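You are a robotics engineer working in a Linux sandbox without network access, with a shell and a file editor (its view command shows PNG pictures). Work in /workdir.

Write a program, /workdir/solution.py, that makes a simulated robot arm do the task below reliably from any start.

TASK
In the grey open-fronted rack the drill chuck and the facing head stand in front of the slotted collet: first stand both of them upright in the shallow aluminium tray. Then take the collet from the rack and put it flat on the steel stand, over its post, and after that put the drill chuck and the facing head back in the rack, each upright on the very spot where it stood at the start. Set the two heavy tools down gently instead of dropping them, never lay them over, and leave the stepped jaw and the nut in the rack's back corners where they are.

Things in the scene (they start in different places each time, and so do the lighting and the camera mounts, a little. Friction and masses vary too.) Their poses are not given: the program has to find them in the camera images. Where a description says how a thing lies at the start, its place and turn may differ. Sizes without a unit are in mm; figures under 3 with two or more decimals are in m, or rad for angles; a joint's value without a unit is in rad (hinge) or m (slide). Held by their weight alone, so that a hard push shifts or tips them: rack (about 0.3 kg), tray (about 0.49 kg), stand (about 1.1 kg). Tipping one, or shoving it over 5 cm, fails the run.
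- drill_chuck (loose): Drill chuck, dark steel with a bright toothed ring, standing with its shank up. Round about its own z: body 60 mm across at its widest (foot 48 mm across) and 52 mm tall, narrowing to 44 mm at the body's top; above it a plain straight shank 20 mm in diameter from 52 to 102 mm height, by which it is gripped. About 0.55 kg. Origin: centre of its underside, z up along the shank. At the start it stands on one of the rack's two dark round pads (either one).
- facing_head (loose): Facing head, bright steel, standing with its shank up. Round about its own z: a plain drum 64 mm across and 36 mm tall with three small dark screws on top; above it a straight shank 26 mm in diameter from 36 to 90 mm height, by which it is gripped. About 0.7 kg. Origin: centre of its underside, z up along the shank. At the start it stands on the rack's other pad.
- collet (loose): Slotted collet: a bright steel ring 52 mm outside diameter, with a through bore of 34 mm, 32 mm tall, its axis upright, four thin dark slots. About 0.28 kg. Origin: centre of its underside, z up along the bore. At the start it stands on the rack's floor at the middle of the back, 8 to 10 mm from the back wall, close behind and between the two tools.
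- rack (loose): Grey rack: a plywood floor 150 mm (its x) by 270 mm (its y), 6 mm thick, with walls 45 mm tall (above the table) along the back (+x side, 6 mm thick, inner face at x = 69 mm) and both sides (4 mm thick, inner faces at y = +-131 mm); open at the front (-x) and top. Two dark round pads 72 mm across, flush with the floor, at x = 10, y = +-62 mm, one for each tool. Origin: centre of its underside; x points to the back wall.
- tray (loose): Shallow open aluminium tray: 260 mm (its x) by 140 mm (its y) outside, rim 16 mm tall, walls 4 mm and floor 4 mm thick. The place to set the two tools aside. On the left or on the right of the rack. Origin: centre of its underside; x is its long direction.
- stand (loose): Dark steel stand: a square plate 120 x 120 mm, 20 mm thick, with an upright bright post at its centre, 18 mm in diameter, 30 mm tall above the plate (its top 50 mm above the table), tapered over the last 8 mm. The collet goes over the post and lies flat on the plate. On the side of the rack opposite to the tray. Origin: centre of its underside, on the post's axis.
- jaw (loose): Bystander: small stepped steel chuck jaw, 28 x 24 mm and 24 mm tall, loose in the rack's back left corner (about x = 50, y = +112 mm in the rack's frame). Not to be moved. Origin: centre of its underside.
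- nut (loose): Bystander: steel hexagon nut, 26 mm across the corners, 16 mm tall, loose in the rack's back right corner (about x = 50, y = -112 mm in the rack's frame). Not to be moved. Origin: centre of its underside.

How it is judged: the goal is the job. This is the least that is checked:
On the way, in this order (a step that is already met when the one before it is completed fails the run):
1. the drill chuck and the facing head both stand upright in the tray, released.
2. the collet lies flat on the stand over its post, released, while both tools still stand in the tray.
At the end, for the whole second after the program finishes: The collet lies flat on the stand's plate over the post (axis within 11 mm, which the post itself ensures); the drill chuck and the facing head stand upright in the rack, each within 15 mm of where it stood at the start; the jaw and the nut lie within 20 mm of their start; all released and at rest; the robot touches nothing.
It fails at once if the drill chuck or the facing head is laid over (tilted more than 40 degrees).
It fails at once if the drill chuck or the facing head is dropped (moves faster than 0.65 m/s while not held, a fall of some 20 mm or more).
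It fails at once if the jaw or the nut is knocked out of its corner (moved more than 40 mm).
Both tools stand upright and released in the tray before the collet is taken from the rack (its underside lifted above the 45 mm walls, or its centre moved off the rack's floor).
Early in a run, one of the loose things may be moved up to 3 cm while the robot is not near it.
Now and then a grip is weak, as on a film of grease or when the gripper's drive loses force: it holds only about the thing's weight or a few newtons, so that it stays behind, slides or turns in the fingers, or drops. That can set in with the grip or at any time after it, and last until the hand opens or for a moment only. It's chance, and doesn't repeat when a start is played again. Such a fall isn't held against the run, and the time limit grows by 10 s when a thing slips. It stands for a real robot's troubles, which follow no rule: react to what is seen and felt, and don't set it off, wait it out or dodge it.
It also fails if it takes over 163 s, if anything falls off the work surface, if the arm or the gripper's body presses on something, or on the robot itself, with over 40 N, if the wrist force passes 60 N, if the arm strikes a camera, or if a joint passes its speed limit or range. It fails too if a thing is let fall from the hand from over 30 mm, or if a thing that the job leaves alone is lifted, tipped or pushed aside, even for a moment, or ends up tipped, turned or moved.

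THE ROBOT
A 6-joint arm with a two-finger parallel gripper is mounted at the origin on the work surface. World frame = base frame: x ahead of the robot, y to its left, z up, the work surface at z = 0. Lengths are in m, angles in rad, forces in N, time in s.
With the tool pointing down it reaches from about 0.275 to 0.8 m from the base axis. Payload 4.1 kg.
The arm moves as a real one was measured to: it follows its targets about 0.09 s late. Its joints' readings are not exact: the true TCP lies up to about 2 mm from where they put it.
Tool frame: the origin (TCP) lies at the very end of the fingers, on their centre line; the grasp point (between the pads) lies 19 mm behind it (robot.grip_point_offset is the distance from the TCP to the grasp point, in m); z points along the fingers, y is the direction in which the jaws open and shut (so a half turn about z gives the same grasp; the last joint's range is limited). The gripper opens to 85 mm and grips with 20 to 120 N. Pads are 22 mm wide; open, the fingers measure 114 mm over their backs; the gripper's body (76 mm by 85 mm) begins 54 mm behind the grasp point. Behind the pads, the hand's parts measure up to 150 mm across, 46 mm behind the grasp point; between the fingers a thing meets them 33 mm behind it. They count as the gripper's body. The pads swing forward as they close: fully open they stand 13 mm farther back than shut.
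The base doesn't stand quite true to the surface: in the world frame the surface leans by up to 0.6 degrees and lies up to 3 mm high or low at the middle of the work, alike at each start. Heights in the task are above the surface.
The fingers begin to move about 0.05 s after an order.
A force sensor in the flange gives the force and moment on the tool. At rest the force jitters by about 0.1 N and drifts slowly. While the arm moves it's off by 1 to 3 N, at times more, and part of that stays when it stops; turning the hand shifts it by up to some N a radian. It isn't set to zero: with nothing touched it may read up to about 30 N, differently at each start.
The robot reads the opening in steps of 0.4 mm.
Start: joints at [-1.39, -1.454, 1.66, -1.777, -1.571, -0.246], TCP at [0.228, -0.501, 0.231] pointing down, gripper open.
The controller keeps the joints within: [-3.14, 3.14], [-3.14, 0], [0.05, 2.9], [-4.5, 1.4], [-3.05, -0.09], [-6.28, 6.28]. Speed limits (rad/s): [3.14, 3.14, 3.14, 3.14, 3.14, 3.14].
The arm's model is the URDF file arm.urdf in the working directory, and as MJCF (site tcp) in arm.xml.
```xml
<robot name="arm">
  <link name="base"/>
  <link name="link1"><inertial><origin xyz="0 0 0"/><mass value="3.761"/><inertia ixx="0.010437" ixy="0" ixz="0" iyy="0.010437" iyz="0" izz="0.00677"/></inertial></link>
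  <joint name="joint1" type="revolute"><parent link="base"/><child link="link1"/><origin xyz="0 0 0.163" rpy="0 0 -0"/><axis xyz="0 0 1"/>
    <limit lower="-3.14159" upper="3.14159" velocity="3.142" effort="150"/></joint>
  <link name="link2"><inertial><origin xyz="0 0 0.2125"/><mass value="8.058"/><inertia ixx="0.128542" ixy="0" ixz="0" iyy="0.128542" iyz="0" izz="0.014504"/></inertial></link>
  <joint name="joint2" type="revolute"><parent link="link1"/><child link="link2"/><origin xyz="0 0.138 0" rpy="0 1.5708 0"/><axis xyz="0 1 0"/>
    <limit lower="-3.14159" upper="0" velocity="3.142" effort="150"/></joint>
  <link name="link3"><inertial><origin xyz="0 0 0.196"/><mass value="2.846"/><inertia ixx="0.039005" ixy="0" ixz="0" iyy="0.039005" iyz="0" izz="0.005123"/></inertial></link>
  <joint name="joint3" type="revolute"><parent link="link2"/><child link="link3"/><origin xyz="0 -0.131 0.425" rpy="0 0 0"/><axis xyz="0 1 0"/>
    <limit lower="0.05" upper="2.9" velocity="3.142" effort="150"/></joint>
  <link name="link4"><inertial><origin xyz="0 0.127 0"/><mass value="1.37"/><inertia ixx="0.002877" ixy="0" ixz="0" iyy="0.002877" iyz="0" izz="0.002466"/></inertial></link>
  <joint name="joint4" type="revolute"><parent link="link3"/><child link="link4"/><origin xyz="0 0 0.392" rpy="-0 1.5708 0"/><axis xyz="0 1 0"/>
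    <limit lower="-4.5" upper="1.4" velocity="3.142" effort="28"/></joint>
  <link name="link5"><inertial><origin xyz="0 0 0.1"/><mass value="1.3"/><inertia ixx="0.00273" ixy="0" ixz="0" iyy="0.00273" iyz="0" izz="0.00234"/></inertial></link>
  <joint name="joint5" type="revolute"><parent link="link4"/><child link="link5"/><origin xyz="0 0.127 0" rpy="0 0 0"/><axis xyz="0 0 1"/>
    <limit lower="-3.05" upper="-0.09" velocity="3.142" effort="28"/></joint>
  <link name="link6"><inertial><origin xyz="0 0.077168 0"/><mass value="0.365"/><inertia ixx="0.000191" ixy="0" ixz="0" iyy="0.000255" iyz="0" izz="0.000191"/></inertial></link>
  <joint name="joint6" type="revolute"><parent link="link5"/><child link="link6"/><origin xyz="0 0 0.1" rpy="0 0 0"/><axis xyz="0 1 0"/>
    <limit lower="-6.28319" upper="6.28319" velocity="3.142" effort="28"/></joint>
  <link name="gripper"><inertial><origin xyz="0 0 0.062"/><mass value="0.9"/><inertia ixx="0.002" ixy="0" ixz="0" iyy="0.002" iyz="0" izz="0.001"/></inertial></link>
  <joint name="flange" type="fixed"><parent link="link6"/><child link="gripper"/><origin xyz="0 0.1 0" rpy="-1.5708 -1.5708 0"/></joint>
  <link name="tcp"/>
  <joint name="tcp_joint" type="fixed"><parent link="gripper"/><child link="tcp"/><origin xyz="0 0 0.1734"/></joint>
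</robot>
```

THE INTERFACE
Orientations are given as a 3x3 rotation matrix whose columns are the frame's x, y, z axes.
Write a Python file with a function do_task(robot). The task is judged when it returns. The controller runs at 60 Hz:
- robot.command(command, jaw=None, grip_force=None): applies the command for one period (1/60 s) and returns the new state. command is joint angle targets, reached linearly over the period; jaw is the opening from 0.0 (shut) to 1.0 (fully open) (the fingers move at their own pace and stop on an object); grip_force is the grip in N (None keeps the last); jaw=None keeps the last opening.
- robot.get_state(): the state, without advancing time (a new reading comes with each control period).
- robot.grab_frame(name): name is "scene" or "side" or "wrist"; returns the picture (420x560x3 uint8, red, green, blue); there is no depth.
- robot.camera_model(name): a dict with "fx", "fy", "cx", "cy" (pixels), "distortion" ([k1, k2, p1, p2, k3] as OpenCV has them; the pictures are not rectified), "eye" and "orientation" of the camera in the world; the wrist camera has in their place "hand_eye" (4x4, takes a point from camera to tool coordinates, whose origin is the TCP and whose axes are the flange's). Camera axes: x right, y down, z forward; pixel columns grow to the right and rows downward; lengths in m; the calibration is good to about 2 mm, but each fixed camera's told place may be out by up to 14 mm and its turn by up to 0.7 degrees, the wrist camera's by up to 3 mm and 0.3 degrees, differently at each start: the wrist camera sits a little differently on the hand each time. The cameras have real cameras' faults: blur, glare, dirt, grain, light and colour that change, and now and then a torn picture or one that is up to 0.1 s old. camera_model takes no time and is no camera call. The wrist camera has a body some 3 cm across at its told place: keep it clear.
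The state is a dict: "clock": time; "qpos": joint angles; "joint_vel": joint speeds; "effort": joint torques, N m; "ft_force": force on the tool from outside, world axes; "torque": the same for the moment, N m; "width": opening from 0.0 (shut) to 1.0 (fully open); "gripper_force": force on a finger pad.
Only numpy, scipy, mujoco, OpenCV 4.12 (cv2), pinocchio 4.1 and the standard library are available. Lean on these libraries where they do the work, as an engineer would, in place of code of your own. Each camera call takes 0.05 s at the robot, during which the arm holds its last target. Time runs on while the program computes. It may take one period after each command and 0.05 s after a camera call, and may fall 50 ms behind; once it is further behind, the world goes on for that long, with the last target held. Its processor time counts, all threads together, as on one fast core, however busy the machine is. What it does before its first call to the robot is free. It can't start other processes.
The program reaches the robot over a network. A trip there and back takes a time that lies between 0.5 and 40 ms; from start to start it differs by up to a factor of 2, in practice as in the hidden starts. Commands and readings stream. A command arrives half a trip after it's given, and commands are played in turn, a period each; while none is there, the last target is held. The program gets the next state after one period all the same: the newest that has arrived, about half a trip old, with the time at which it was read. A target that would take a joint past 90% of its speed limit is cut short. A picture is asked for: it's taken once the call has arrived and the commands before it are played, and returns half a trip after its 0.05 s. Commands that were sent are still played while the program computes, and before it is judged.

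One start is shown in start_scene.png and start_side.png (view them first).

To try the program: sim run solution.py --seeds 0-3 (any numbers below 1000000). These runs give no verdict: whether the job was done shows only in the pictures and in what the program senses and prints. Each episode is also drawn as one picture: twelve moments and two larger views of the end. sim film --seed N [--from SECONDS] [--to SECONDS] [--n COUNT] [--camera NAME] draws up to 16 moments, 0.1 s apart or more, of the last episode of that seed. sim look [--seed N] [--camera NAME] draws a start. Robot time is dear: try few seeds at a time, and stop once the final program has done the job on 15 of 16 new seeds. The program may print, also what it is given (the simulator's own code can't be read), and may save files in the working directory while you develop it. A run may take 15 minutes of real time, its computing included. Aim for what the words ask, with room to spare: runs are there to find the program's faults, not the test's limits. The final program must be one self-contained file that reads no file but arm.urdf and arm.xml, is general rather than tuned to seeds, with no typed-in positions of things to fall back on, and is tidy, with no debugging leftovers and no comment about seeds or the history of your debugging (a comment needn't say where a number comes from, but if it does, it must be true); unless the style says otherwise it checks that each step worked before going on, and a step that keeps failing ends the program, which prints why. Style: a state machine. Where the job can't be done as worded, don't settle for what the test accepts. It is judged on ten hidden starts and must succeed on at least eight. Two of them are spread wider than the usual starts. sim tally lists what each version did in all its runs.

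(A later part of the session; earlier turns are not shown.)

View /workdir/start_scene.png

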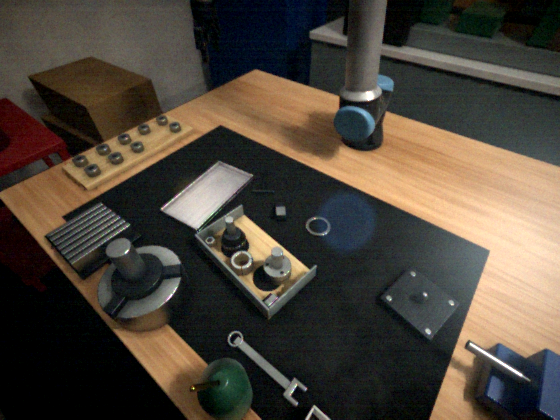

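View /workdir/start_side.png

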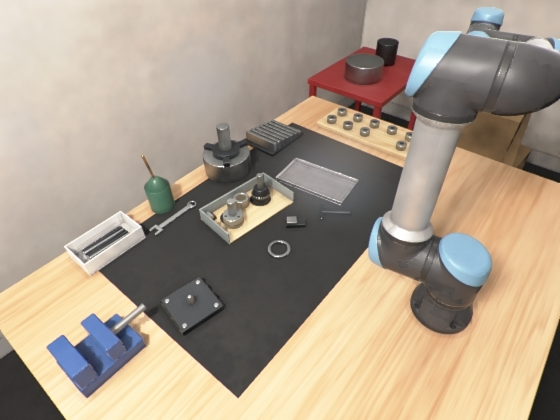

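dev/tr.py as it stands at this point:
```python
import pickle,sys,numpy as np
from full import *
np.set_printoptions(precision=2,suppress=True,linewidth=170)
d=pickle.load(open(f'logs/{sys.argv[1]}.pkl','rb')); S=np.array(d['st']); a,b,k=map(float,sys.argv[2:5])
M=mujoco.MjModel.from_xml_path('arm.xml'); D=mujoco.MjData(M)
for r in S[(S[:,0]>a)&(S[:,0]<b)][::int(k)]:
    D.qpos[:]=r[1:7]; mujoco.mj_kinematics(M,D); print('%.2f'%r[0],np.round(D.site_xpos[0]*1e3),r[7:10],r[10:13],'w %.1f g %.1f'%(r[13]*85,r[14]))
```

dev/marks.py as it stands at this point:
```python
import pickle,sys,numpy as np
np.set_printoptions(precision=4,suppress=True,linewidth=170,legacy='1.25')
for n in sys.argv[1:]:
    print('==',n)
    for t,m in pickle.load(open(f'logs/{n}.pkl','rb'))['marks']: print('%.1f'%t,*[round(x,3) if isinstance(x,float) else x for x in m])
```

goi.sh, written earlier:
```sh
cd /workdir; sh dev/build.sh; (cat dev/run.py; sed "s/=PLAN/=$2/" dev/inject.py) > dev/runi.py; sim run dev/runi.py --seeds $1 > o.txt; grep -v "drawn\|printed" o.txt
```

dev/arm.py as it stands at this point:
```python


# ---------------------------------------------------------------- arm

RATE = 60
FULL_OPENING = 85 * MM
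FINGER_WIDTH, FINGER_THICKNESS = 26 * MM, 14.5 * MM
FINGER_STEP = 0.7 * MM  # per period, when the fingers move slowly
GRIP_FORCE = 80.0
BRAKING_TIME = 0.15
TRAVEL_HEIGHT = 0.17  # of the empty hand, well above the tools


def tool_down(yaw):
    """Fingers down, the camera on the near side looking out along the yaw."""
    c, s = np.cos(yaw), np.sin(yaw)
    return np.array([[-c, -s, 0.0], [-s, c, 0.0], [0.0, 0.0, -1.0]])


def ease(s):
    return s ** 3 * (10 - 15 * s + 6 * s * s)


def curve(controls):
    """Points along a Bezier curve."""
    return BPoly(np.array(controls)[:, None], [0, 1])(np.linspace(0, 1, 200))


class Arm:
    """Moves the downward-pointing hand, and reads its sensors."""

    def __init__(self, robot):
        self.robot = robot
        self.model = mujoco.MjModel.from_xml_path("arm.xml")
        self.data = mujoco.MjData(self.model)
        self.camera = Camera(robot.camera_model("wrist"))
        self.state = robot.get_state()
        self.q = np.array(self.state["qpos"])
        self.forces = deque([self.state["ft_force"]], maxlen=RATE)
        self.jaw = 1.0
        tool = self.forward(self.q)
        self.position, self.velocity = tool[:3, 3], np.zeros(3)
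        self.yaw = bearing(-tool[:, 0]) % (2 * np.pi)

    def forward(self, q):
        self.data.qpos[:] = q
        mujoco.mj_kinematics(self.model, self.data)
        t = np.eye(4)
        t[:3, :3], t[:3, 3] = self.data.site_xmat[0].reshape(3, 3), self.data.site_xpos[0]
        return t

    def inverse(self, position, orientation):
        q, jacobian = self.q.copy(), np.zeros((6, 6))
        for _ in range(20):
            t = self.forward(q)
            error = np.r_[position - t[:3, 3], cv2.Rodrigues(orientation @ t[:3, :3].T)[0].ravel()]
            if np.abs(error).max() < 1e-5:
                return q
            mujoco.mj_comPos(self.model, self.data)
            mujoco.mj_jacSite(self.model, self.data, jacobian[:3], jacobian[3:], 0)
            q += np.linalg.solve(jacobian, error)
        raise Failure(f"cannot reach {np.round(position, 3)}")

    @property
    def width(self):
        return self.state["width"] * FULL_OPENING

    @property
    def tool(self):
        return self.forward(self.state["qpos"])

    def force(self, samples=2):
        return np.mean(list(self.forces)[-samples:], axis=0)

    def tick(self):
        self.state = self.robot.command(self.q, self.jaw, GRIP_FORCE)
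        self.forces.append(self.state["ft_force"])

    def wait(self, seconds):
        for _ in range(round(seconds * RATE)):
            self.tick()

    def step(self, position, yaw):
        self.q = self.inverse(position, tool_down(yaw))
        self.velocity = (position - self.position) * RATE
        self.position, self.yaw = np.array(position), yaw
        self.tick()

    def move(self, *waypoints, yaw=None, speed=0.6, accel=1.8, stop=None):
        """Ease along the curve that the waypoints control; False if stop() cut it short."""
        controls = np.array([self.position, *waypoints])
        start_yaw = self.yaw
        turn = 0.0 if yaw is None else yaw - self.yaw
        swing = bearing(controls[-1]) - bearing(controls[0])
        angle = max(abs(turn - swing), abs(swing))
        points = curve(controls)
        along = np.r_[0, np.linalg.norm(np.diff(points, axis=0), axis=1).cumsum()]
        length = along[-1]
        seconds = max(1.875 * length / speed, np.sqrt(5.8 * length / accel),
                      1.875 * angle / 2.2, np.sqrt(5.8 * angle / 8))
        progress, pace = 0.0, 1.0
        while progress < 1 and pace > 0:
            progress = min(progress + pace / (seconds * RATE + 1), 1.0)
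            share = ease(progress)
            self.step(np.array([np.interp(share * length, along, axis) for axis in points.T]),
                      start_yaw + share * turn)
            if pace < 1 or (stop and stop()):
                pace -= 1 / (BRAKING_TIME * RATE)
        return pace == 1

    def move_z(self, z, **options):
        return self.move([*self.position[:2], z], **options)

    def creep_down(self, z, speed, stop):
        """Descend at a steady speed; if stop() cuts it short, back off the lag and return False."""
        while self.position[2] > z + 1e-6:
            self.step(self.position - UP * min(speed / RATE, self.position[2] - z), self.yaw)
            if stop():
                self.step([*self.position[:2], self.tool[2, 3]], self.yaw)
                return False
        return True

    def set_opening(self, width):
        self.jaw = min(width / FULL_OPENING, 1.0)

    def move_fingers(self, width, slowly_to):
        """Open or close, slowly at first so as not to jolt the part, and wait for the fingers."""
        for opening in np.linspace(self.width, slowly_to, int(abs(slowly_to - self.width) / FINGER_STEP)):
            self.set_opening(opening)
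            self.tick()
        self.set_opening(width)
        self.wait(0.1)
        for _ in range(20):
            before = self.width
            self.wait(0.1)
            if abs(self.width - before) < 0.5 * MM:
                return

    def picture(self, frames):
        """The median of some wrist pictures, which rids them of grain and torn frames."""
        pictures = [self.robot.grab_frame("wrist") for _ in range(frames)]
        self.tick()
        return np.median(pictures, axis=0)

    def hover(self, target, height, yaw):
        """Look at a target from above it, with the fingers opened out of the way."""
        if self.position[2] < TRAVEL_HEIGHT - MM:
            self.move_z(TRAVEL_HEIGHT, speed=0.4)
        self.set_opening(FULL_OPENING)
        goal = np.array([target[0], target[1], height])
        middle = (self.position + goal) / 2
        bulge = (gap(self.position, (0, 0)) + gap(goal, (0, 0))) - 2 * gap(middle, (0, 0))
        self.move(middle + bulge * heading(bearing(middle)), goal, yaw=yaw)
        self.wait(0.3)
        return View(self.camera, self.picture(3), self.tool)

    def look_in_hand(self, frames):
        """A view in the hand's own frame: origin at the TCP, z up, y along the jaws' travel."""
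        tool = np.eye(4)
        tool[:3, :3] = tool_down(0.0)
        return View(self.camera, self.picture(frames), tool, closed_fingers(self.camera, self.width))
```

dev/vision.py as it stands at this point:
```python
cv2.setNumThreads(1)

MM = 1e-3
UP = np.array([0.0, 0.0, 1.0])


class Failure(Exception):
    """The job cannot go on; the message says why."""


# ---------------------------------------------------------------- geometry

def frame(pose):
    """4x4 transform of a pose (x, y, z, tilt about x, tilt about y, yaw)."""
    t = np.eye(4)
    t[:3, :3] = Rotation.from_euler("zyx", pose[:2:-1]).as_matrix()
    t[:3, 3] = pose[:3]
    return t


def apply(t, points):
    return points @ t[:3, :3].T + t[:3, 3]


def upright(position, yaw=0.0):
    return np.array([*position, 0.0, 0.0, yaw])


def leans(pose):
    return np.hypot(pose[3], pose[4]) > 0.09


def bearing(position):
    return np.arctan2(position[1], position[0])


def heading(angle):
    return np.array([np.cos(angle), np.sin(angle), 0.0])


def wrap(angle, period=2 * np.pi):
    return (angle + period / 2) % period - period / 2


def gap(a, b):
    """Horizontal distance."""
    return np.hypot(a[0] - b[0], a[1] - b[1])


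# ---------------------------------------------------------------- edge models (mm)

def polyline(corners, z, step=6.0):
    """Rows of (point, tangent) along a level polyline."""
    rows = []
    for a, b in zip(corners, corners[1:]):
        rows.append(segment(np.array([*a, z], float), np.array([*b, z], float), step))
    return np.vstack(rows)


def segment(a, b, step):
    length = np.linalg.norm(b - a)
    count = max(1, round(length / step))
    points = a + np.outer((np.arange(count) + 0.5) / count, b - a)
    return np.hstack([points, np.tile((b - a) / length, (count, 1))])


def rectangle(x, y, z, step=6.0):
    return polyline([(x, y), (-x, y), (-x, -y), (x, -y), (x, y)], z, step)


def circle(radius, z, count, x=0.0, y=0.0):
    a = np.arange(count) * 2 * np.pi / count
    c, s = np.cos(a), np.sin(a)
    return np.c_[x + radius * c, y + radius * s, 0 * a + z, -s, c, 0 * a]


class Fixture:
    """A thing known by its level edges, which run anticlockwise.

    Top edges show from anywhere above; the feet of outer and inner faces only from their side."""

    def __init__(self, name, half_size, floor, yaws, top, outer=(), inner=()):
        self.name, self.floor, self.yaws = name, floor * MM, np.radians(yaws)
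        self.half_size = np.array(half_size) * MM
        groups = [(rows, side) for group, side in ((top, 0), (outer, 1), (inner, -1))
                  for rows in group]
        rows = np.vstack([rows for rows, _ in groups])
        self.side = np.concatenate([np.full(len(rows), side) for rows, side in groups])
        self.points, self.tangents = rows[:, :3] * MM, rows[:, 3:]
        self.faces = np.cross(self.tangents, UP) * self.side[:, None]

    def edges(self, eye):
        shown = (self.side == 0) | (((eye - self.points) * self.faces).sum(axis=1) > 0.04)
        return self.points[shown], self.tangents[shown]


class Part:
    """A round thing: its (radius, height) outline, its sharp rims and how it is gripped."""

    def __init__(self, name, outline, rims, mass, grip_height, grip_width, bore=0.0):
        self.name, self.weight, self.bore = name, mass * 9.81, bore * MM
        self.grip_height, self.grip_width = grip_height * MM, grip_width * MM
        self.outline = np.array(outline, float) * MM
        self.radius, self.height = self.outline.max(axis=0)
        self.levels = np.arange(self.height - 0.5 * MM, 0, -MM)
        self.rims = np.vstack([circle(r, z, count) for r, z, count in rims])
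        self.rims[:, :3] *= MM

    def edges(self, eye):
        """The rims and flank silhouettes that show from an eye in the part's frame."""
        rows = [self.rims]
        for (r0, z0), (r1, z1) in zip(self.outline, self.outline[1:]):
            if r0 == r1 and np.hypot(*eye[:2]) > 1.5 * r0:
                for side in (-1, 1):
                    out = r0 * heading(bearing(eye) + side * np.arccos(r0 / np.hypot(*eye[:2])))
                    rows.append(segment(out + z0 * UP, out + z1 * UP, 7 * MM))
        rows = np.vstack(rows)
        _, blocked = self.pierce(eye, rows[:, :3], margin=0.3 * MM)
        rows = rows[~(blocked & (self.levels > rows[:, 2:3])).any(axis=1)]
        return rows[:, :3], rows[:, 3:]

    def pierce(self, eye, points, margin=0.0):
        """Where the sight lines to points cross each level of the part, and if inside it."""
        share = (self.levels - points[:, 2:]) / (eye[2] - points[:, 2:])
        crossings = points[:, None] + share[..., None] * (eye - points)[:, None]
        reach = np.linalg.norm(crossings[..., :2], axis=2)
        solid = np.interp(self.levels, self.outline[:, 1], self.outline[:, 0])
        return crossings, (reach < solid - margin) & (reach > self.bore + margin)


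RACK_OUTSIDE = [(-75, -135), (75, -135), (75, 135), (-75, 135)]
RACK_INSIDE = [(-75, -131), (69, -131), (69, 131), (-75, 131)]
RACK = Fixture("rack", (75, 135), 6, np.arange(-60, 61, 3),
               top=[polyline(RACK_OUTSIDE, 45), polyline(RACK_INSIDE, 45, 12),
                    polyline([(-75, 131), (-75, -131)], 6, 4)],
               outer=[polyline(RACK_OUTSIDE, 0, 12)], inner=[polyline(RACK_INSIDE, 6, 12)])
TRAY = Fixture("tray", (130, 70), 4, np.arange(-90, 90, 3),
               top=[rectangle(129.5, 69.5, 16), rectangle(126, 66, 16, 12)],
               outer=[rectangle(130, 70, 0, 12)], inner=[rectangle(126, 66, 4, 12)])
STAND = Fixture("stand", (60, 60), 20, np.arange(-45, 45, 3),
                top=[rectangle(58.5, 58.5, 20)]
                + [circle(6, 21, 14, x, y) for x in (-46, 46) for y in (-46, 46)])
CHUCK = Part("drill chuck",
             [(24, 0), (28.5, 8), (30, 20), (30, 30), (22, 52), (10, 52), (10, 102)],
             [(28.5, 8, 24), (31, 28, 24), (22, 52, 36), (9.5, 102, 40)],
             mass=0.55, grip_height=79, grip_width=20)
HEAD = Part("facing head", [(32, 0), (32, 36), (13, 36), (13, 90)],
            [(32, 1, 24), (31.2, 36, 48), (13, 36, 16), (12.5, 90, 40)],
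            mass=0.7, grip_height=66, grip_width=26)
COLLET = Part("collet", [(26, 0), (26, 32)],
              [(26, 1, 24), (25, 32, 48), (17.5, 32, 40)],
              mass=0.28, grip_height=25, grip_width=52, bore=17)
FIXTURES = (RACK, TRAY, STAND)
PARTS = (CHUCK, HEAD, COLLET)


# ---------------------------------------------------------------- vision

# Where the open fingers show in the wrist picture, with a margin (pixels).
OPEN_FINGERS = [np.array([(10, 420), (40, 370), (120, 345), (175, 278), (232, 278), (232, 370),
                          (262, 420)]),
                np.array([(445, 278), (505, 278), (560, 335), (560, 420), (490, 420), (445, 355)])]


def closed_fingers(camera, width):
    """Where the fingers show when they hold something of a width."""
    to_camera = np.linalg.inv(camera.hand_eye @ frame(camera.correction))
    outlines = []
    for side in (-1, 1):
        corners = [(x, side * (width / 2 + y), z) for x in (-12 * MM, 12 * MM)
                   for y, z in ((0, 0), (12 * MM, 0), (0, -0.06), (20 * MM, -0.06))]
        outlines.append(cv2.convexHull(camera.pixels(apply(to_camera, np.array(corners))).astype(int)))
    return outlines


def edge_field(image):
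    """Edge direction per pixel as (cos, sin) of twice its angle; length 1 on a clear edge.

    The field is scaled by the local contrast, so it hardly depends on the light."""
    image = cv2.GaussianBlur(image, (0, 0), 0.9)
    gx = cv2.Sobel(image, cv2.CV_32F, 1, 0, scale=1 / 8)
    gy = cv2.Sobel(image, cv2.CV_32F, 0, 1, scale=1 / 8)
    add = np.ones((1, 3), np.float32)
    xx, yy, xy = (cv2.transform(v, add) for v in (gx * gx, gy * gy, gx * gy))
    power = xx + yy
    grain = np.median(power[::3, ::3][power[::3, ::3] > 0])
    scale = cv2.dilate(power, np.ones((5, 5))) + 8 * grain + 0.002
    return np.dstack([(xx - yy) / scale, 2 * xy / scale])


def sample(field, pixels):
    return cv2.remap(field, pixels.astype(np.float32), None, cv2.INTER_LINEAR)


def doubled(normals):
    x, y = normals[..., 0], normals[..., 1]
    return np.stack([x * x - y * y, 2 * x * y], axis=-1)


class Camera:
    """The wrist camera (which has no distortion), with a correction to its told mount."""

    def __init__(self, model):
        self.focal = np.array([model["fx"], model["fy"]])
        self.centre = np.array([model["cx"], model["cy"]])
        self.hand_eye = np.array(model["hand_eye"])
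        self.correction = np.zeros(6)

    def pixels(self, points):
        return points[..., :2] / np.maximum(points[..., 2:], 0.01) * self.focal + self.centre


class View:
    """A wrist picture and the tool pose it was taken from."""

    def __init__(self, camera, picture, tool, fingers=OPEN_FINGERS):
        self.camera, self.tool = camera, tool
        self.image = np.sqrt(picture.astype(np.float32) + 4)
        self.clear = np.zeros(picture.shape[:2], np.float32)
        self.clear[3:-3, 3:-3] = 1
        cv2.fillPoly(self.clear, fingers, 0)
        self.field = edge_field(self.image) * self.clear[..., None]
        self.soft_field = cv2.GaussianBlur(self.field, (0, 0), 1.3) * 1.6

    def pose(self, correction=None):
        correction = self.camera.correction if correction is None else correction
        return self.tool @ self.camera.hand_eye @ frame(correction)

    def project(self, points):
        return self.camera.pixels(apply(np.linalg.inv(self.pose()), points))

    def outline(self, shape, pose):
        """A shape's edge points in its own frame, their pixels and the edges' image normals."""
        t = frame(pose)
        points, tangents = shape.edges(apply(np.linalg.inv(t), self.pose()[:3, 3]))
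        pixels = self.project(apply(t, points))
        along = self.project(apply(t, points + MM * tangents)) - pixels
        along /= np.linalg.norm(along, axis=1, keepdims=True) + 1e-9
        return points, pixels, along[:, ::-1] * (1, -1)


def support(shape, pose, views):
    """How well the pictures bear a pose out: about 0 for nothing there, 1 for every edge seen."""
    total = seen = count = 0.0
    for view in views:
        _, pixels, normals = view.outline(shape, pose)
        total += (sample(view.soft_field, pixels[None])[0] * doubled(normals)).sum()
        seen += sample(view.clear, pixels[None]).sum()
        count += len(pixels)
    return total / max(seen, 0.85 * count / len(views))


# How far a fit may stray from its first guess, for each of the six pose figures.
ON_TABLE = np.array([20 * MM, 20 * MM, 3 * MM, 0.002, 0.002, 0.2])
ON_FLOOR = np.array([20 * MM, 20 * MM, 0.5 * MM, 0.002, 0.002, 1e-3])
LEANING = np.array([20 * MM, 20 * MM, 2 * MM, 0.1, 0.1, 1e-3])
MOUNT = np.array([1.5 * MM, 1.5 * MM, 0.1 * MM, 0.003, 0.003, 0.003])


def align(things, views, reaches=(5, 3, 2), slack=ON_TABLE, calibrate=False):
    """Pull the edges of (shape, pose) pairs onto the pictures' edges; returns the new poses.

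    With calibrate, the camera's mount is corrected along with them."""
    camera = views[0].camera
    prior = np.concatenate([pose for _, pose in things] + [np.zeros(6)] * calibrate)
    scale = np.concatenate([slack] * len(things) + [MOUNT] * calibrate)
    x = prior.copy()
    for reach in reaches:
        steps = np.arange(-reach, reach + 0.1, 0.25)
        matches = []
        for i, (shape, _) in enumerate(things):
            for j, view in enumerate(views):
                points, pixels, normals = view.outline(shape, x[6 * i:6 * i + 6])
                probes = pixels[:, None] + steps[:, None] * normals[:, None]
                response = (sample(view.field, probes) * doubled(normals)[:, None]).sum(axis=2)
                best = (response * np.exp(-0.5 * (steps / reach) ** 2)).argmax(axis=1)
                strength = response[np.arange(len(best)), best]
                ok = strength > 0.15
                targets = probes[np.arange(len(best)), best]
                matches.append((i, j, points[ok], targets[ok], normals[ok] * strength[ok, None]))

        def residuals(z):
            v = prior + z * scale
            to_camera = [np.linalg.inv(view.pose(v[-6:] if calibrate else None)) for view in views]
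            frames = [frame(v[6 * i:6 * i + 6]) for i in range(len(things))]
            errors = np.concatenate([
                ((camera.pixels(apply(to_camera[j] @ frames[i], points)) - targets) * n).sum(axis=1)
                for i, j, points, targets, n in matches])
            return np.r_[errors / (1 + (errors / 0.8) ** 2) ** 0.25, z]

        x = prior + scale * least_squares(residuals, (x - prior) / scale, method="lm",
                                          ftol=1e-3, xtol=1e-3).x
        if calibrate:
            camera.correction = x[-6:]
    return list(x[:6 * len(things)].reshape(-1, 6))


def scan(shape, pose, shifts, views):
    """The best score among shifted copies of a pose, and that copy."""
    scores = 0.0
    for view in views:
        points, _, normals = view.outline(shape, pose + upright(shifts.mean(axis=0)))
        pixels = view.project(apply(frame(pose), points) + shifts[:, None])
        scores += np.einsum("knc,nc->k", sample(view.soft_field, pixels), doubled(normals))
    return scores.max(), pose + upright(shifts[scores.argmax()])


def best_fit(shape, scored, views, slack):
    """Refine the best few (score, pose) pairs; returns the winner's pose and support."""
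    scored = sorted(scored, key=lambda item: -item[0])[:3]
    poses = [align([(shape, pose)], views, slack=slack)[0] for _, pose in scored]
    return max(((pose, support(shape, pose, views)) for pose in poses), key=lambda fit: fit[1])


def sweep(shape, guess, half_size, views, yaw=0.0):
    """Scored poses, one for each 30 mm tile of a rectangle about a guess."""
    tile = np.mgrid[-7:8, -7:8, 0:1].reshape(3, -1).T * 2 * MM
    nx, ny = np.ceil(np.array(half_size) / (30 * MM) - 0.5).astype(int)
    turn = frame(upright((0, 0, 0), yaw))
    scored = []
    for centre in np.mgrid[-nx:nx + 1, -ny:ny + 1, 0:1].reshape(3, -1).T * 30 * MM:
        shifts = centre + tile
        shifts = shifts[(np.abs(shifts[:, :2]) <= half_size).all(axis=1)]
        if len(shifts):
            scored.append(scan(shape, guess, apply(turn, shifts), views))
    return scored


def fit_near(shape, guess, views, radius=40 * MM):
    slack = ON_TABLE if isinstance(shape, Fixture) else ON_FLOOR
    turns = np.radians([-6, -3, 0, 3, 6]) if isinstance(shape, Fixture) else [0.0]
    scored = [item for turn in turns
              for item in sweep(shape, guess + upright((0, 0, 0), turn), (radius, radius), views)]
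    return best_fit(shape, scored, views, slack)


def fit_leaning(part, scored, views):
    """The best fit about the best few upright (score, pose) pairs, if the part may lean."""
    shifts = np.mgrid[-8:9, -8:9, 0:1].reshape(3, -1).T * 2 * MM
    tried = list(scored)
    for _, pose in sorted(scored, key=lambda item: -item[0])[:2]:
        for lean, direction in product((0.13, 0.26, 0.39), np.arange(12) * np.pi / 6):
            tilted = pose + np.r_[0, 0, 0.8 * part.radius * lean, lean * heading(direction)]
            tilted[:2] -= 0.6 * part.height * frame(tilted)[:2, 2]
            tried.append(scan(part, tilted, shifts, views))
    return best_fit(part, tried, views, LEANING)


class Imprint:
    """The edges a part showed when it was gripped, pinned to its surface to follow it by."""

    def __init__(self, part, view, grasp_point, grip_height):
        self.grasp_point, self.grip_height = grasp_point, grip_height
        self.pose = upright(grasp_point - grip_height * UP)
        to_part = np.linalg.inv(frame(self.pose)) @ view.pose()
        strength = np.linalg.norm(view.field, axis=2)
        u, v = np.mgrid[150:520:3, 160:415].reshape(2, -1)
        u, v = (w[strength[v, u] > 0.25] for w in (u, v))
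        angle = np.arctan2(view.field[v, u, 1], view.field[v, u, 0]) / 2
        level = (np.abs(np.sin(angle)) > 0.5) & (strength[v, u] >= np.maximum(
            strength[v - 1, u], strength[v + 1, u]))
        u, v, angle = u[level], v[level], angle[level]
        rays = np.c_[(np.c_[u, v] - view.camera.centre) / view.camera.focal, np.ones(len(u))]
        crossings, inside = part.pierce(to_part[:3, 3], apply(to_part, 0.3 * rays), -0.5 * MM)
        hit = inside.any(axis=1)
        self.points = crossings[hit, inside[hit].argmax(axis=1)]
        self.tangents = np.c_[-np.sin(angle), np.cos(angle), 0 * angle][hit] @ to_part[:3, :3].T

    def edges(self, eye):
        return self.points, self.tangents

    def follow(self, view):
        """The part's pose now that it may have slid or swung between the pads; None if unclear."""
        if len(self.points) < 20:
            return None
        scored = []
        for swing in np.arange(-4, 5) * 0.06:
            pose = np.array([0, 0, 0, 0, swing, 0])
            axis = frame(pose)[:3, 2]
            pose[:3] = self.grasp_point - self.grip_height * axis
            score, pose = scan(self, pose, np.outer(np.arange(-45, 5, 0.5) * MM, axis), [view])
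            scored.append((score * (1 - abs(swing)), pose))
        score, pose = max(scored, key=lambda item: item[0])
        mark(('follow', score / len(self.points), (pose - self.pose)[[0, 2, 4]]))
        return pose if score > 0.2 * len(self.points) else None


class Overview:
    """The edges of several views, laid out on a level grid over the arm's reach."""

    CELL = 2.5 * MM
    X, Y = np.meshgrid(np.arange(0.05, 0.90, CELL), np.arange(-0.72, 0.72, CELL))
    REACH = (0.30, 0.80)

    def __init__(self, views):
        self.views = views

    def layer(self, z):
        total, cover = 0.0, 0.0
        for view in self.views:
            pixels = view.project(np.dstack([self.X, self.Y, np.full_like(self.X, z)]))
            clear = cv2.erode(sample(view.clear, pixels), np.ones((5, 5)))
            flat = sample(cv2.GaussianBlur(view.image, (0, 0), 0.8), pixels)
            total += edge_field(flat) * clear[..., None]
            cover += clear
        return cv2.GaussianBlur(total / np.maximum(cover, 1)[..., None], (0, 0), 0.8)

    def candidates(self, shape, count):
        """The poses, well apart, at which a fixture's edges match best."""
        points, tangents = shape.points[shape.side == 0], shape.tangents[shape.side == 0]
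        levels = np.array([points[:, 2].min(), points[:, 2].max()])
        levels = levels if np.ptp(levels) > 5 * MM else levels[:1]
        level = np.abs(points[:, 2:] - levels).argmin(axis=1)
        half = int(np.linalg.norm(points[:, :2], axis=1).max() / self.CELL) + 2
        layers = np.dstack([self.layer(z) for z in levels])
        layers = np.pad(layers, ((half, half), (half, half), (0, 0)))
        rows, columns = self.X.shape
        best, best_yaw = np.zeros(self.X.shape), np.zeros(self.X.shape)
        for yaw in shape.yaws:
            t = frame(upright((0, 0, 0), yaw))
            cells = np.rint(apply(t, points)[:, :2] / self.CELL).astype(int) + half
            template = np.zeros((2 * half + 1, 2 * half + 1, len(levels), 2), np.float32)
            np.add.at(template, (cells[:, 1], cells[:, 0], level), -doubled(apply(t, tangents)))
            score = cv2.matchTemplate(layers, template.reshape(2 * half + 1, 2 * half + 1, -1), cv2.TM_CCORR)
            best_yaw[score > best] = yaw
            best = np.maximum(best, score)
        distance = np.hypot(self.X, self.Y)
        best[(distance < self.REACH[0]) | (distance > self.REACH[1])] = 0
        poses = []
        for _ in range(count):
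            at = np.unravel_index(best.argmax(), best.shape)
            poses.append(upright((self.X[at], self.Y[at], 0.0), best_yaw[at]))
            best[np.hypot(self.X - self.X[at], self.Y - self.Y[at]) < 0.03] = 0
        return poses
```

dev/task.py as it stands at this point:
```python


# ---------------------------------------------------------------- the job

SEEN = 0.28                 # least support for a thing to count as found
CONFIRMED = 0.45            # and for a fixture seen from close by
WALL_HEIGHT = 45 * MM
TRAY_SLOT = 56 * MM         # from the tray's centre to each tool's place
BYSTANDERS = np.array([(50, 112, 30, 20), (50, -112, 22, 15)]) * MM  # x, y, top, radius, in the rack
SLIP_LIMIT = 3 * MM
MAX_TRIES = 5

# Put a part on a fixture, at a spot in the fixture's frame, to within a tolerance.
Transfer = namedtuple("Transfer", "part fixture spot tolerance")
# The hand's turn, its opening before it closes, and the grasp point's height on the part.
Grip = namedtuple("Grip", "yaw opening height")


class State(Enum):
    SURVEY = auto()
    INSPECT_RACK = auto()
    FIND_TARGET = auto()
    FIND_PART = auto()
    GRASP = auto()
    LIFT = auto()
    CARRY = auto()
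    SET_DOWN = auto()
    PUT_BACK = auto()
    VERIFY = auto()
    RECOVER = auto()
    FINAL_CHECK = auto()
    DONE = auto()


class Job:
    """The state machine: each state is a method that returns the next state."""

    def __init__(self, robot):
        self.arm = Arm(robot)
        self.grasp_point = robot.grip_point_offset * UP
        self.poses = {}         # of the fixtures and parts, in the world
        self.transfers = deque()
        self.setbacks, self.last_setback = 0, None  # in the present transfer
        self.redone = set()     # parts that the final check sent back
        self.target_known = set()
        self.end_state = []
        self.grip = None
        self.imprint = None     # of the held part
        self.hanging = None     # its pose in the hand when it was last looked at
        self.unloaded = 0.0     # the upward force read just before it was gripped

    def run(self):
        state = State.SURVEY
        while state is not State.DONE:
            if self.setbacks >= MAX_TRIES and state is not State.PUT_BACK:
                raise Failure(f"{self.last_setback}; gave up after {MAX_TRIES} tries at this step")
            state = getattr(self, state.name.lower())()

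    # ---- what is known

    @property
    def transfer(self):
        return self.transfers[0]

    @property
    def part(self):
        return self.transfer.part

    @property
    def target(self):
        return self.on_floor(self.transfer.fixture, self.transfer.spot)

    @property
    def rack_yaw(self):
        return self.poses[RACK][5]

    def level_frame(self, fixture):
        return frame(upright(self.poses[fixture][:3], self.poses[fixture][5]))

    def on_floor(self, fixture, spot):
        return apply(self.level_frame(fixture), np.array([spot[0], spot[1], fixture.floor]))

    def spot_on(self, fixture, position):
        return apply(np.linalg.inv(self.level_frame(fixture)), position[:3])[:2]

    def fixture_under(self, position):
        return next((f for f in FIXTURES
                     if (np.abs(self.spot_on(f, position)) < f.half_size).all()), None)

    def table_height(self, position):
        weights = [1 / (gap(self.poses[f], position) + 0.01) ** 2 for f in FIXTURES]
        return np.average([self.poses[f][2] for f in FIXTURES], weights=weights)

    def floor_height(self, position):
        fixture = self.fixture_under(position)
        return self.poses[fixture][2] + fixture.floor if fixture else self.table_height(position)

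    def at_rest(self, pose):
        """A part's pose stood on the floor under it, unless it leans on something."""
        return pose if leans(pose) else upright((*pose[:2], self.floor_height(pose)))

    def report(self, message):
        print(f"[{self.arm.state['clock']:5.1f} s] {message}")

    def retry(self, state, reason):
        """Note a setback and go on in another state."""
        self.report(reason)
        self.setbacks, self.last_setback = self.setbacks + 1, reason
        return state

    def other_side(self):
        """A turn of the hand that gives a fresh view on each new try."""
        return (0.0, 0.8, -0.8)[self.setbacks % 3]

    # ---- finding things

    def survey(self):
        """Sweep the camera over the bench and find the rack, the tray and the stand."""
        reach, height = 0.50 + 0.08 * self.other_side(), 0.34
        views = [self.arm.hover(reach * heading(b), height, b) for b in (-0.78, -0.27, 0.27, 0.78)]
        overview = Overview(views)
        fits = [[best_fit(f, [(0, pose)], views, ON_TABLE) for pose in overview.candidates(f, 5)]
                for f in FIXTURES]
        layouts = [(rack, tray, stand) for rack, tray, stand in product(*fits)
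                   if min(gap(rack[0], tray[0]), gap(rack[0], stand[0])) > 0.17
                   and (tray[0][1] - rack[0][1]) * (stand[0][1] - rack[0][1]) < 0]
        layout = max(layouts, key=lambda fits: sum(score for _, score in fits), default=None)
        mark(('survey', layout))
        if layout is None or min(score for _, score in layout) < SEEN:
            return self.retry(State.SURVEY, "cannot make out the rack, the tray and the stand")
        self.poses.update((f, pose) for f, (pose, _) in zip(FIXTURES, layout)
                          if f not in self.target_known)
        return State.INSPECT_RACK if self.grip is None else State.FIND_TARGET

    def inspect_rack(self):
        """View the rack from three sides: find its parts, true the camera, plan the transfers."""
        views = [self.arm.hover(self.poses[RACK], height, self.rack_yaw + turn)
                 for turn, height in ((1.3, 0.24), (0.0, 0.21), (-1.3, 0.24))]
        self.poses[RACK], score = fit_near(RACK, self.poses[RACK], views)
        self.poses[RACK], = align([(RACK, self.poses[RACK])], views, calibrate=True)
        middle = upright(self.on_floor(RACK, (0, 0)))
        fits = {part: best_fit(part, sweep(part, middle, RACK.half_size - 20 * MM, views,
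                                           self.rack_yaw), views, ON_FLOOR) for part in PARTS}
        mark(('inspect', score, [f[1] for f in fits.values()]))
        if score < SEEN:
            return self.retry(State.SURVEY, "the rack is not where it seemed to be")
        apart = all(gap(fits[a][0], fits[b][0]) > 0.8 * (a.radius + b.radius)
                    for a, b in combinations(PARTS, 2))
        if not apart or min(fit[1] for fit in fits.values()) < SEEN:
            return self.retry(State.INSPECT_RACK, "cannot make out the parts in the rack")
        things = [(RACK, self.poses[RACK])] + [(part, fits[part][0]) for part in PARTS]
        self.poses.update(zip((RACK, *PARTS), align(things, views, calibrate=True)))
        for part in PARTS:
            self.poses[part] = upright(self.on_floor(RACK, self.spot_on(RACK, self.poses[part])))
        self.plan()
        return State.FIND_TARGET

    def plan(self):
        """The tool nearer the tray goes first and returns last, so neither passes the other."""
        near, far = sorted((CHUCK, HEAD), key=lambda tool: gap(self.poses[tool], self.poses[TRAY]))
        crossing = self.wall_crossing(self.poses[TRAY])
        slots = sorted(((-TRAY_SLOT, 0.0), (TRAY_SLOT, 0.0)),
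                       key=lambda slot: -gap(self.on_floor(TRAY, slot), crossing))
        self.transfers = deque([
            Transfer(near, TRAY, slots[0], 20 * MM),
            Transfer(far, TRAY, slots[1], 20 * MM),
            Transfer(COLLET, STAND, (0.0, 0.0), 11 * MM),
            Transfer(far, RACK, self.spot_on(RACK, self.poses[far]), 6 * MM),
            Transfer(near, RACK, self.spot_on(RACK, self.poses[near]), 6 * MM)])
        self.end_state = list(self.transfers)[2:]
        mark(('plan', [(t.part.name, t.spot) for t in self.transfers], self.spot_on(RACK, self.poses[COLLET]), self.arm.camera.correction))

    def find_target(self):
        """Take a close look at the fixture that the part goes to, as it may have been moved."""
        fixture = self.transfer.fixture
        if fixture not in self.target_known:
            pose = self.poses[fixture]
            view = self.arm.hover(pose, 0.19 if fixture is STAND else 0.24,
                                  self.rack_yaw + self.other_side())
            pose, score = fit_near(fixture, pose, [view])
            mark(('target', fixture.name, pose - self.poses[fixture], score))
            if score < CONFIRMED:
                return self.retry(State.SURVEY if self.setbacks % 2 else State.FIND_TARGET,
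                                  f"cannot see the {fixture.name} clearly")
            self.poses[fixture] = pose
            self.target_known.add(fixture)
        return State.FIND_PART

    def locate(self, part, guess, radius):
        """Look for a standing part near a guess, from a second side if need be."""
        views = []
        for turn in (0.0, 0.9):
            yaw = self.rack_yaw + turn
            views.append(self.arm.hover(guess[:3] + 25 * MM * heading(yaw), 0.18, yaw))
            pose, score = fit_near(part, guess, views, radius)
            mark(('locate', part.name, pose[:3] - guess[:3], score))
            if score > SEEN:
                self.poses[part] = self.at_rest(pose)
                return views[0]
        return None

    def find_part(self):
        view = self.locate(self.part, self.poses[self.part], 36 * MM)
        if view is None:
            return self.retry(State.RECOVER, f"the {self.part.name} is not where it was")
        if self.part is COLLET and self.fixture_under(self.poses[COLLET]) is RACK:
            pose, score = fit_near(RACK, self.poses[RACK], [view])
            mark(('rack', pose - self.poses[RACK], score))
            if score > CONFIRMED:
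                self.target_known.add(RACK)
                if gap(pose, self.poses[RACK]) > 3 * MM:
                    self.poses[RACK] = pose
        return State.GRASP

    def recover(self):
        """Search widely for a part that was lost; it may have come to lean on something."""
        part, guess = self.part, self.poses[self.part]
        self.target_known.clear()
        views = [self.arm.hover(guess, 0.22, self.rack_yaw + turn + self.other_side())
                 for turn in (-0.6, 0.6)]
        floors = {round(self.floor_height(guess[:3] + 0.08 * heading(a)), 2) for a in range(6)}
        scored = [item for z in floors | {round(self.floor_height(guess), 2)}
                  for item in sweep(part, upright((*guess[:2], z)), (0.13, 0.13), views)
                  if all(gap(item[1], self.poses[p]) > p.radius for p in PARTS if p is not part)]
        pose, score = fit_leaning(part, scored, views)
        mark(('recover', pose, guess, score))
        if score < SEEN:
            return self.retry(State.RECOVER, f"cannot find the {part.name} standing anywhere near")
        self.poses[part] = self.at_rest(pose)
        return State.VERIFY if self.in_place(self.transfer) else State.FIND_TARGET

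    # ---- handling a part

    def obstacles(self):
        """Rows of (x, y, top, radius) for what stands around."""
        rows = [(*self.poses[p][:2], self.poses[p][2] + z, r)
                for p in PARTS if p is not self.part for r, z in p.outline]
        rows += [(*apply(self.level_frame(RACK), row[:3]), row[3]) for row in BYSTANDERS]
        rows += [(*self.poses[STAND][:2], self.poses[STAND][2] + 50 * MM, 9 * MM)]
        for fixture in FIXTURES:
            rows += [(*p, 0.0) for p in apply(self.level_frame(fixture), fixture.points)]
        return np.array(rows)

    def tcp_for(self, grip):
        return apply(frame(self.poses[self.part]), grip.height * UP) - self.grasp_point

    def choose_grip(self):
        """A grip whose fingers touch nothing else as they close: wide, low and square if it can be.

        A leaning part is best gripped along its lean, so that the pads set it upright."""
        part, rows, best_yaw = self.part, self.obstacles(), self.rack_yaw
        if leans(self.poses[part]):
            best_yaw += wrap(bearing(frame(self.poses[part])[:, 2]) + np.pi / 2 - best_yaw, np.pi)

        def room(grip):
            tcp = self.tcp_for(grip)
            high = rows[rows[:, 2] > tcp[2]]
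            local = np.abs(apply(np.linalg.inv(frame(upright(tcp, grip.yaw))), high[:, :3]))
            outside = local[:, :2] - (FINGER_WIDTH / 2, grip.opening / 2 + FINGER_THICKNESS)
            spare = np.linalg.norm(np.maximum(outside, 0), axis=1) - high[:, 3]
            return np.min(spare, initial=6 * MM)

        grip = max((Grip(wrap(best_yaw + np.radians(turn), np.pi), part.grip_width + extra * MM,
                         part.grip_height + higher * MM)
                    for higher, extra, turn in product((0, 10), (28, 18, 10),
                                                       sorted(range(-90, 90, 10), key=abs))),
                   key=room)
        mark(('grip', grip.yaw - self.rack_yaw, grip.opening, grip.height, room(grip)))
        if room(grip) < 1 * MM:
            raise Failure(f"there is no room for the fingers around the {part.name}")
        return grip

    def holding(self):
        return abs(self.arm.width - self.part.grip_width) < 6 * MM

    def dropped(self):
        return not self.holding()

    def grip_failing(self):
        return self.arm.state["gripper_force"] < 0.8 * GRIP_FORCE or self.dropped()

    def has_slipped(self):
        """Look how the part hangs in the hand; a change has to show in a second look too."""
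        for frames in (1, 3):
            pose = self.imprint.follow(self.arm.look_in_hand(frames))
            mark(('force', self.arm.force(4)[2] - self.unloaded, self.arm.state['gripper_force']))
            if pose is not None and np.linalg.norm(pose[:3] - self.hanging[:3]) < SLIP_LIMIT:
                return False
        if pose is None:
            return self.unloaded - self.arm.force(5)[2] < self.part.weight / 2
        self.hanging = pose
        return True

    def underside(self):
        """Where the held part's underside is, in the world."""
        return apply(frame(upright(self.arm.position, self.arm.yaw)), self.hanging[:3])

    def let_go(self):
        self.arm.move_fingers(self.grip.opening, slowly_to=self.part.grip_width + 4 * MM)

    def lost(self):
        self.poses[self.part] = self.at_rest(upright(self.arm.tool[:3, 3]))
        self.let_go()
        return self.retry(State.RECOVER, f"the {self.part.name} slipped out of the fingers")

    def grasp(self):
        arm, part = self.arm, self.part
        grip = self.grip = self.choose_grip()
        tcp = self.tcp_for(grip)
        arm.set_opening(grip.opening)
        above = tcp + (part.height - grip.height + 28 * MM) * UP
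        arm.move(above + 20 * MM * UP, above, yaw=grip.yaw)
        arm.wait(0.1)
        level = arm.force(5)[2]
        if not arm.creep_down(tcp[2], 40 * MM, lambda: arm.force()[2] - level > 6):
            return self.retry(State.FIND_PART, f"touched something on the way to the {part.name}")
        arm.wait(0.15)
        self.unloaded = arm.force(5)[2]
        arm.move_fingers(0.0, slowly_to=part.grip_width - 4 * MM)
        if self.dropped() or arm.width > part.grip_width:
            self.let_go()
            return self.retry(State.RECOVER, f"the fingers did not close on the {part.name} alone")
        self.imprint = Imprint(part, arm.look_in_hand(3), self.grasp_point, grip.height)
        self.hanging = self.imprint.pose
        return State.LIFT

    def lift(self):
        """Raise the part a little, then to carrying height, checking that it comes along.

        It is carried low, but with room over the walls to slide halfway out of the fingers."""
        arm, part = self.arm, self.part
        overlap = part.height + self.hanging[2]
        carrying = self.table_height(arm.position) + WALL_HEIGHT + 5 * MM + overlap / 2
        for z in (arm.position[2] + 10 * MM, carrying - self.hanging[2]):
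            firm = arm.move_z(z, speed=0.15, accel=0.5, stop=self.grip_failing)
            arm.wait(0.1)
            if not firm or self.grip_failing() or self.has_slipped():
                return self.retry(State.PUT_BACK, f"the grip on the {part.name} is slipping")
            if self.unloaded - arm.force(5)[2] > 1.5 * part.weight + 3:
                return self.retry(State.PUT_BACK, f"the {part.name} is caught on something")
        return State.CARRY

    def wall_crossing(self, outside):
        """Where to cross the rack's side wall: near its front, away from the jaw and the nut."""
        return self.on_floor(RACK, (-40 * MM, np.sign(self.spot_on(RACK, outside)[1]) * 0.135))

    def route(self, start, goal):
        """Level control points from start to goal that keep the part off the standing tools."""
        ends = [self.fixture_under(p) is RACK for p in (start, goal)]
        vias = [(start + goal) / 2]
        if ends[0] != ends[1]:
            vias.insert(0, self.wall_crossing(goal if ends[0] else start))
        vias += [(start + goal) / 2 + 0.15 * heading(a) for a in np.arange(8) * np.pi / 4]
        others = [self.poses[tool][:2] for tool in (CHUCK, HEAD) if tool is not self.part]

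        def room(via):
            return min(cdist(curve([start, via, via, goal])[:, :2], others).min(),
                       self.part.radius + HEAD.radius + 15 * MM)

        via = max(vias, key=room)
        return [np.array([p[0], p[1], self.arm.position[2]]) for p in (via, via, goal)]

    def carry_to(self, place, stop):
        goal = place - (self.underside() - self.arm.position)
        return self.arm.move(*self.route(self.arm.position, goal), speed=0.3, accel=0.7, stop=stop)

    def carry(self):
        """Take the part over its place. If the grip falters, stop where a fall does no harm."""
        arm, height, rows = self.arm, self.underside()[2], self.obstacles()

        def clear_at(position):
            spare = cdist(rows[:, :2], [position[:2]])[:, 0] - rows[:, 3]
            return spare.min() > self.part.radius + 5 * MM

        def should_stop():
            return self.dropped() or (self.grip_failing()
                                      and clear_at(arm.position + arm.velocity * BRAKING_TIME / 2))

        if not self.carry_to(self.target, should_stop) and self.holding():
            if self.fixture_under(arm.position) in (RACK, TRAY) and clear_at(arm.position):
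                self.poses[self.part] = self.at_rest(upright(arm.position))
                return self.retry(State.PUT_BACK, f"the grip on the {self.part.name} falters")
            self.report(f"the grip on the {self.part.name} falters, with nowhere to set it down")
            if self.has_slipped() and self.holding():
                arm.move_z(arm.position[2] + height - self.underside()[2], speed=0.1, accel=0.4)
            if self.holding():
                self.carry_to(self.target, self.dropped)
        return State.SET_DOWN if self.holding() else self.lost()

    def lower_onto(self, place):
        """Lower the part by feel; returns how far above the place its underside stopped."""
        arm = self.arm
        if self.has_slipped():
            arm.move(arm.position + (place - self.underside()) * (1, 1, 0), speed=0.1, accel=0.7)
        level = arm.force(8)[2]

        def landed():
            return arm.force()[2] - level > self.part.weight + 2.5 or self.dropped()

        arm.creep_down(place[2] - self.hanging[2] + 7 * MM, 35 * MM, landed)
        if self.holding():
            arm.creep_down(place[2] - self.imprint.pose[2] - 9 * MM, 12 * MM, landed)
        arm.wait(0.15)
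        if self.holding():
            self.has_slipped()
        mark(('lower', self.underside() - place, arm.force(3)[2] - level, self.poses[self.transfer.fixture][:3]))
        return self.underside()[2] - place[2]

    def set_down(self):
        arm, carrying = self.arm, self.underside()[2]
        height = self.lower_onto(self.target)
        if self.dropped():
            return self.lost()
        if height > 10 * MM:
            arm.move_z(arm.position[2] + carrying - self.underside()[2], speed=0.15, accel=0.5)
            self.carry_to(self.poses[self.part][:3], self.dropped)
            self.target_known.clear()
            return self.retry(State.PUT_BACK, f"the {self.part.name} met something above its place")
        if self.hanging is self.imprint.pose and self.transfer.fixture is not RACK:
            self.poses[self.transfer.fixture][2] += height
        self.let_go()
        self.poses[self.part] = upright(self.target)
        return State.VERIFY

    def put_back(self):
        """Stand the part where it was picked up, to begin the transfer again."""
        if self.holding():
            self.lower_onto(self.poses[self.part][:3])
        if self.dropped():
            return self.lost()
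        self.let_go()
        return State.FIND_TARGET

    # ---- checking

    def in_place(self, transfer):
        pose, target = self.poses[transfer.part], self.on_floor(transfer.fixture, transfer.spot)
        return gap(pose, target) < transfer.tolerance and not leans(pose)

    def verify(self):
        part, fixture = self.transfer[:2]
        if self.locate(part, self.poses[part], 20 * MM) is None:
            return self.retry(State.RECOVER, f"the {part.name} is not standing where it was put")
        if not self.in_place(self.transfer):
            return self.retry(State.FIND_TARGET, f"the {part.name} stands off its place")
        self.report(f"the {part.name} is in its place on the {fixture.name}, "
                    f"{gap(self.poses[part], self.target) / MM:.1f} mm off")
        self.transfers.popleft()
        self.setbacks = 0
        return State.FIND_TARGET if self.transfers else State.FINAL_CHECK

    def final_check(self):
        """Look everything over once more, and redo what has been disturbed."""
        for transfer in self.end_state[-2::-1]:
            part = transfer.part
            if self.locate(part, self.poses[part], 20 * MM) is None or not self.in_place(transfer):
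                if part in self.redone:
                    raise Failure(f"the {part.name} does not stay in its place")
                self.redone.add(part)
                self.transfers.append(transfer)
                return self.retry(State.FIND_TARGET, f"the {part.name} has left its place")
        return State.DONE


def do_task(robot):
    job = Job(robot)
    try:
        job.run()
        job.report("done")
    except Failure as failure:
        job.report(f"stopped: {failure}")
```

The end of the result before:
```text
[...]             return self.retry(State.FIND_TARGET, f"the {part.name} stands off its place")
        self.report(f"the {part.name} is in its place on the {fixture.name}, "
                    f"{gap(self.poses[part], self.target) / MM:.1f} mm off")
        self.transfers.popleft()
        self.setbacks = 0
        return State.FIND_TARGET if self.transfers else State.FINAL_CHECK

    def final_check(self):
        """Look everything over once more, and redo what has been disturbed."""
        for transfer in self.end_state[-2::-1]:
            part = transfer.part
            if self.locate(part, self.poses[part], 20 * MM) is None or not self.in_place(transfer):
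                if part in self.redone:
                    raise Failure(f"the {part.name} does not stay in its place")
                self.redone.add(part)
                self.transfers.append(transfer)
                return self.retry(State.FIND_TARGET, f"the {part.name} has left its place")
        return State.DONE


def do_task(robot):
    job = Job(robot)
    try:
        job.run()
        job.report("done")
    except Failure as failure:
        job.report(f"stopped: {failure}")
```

```bash
cd /workdir; python3 dev/tr.py 56256 76.0 77.8 8; python3 dev/marks.py 56256 | awk '$1>75&&$1<80'; python3 - <<'E'
s=open('dev/arm.py').read()
s=s.replace('''        for opening in np.linspace(self.width, slowly_to, int(abs(slowly_to - self.width) / FINGER_STEP)):
''','''        periods = int(abs(slowly_to - self.width) / FINGER_STEP)
        for opening in np.linspace(self.width, slowly_to, periods):
''').replace('''        return View(self.camera, self.picture(frames), tool, closed_fingers(self.camera, self.width))
''','''        fingers = closed_fingers(self.camera, self.width)
        return View(self.camera, self.picture(frames), tool, fingers)
''').replace('''        middle = (self.position + goal) / 2
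''','''        middle = (self.position + goal) / 2  # pushed outward, to swing round the base
''')
open('dev/arm.py','w').write(s)
s=open('dev/vision.py').read()
s=s.replace('''        outlines.append(cv2.convexHull(camera.pixels(apply(to_camera, np.array(corners))).astype(int)))
''','''        pixels = camera.pixels(apply(to_camera, np.array(corners)))
        outlines.append(cv2.convexHull(pixels.astype(int)))
''').replace('''            score = cv2.matchTemplate(layers, template.reshape(2 * half + 1, 2 * half + 1, -1), cv2.TM_CCORR)
''','''            template = template.reshape(*template.shape[:2], -1)
            score = cv2.matchTemplate(layers, template, cv2.TM_CCORR)
''')
open('dev/vision.py','w').write(s)
s=open('dev/task.py').read()
s=s.replace('''BYSTANDERS = np.array([(50, 112, 30, 20), (50, -112, 22, 15)]) * MM  # x, y, top, radius, in the rack
SLIP_LIMIT = 3 * MM
MAX_TRIES = 5
''','''SLIP_LIMIT = 3 * MM
MAX_TRIES = 5
# The rack's corners that the jaw and the nut take up, to keep out of: x, y, top, radius.
BYSTANDERS = np.array([(50, 112, 30, 20), (50, -112, 22, 15)]) * MM
''')
s=s.replace("carrying = self.table_height(arm.position) + WALL_HEIGHT + 5 * MM + overlap / 2","carrying = max(self.poses[f][2] for f in FIXTURES) + POST_HEIGHT + overlap / 2")
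s=s.replace("WALL_HEIGHT = 45 * MM\n","POST_HEIGHT = 50 * MM       # the highest point of any fixture\n").replace("self.poses[STAND][2] + 50 * MM","self.poses[STAND][2] + POST_HEIGHT").replace("with room over the walls to slide","with room over the fixtures to slide")
s=s.replace("        self.target_known = set()\n        self.end_state = []\n        self.grip = None\n","        self.target_known = set()  # fixtures seen from close by, and undisturbed since\n        self.end_state = []     # the transfers whose results have to last\n        self.grip = None        # the latest one; None until something has been touched\n")
s=s.replace('''        """A grip whose fingers touch nothing else as they close: wide, low and square if it can be.
''','''        """A grip whose fingers touch nothing else: wide, low and square if it can be.
''')
open('dev/task.py','w').write(s)
s=open('dev/inject.py').read()
s+='''
# drop the collet a set distance short of the post
_drops=DROPS
_step=Arm.step; _ct=Job.carry_to; _cur=[None]
def _carry_to(self,place,stop):
    _cur[0]=place if self.part is COLLET else None
    r=_ct(self,place,stop); _cur[0]=None; return r
Job.carry_to=_carry_to
def _s(self,p,y):
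    if _cur[0] is not None and _drops and gap(p,_cur[0])<_drops[0]:
        _drops.pop(0); _arm_at.append([0,12,.052]); _cur[0]=None
    _step(self,p,y)
Arm.step=_s
'''
open('dev/inject.py','w').write(s.replace('DROPS','[.078,.022]'))
E
sh dev/goi.sh 18 "[]"; python3 dev/marks.py $(grep LOG o.txt | awk '{print $2}') | awk '$1>50' | grep -v "force\|follow.*\[ *-*0\. *-*0\. *-*0\.\]"
```

```text
76.01 [684. -53.  17.] [ 7.62 -1.77 -1.94] [ 0.02  0.34 -0.25] w 72.0 g 0.0
76.14 [684. -53.  17.] [ 8.   -1.78 -1.94] [ 0.01  0.33 -0.25] w 66.2 g 0.0
76.28 [684. -53.  17.] [ 7.67 -1.75 -1.82] [ 0.    0.34 -0.25] w 60.3 g 0.0
76.41 [684. -53.  17.] [ 7.64 -1.54 -2.06] [ 0.01  0.34 -0.26] w 54.5 g 0.0
76.54 [684. -53.  17.] [ 3.92 -0.31 10.02] [ 0.4   1.56 -0.28] w 49.8 g 77.6
76.67 [684. -53.  17.] [ 6.13 -0.79  5.51] [ 0.26  0.95 -0.27] w 49.8 g 81.3
76.98 [684. -53.  17.] [ 9.34 -1.75 -1.97] [ 0.03  0.08 -0.28] w 51.4 g 32.3
77.12 [683. -53.  19.] [ 9.22 -1.86 -3.86] [ 0.01  0.34 -0.31] w 51.4 g 23.1
77.32 [683. -53.  20.] [ 8.71 -2.61 -4.05] [ 0.03  0.31 -0.3 ] w 49.4 g 83.1
77.45 [684. -53.  20.] [ 4.23 -1.76  9.78] [ 0.28  1.51 -0.3 ] w 49.4 g 84.2
77.58 [684. -53.  20.] [ 9.58 -2.53 -1.94] [ 0.02  0.17 -0.31] w 49.4 g 83.3
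77.78 [683. -53.  20.] [ 8.69 -2.31 -5.04] [ 0.03  0.44 -0.3 ] w 51.4 g 23.0
77.3 follow 0.432 [ 0.    -0.002  0.   ]
77.3 force -1.953 83.076
77.7 follow 0.431 [ 0.    -0.002  0.   ]
77.7 force 0.279 83.297
77.7 lower [0.     0.     0.0032] -0.167 [ 0.4008 -0.3729  0.0018]
79.7 locate collet [ 0.0002 -0.0002 -0.0001] 0.427
79.7 rack [ 0.0004 -0.0001 -0.0005 -0.0001 -0.0007 -0.0005] 0.624
79.7 grip 0.0 0.08 0.025 0.006
seed 18: ran (94.82 s, 5.4 s of it while the program computed)
  peaks (forces smoothed over 0.04 s; joint_speed as a share of its limit): {'wrist_N': 10.32, 'joint_speed': 0.68}
    [ 31.4 s] the drill chuck is in its place on the tray, 0.6 mm off
    [ 44.6 s] the facing head is in its place on the tray, 0.3 mm off
       injected at 57.6417
    [ 62.6 s] the collet is in its place on the stand, 0.4 mm off
    [ 77.2 s] the facing head is in its place on the rack, 0.4 mm off
    [ 90.2 s] the drill chuck is in its place on the rack, 0.2 mm off
    [ 93.4 s] done
    LOG 19537
1 run
== 19537
50.2 locate collet [ 0.0003  0.0002 -0.0001] 0.414
50.2 rack [ 0.0004  0.0004 -0.0002 -0.     -0.0007 -0.0001] 0.65
50.2 grip 0.0 0.08 0.025 0.006
60.6 lower [0.     0.     0.0014] 2.026 [ 0.3944 -0.3925 -0.0006]
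62.6 locate collet [-0.0002  0.0004 -0.0003] 0.677
65.7 locate facing head [ 0.0001  0.0001 -0.0001] 0.379
65.7 grip 0.0 0.054 0.066 0.006
75.3 lower [0.     0.     0.0004] 5.943 [0.5517 0.132  0.0033]
77.2 locate facing head [0.0001 0.0004 0.    ] 0.458
79.0 locate drill chuck [-0.  0.  0.] 0.441
79.0 grip 0.0 0.048 0.079 0.006
88.2 lower [0.     0.     0.0013] 5.385 [0.5517 0.132  0.0033]
90.2 locate drill chuck [ 0.0002 -0.0001  0.0003] 0.455
91.3 locate facing head [ 0.0001 -0.      0.0001] 0.445
93.4 locate collet [-0.     -0.0001 -0.0004] 0.674
```

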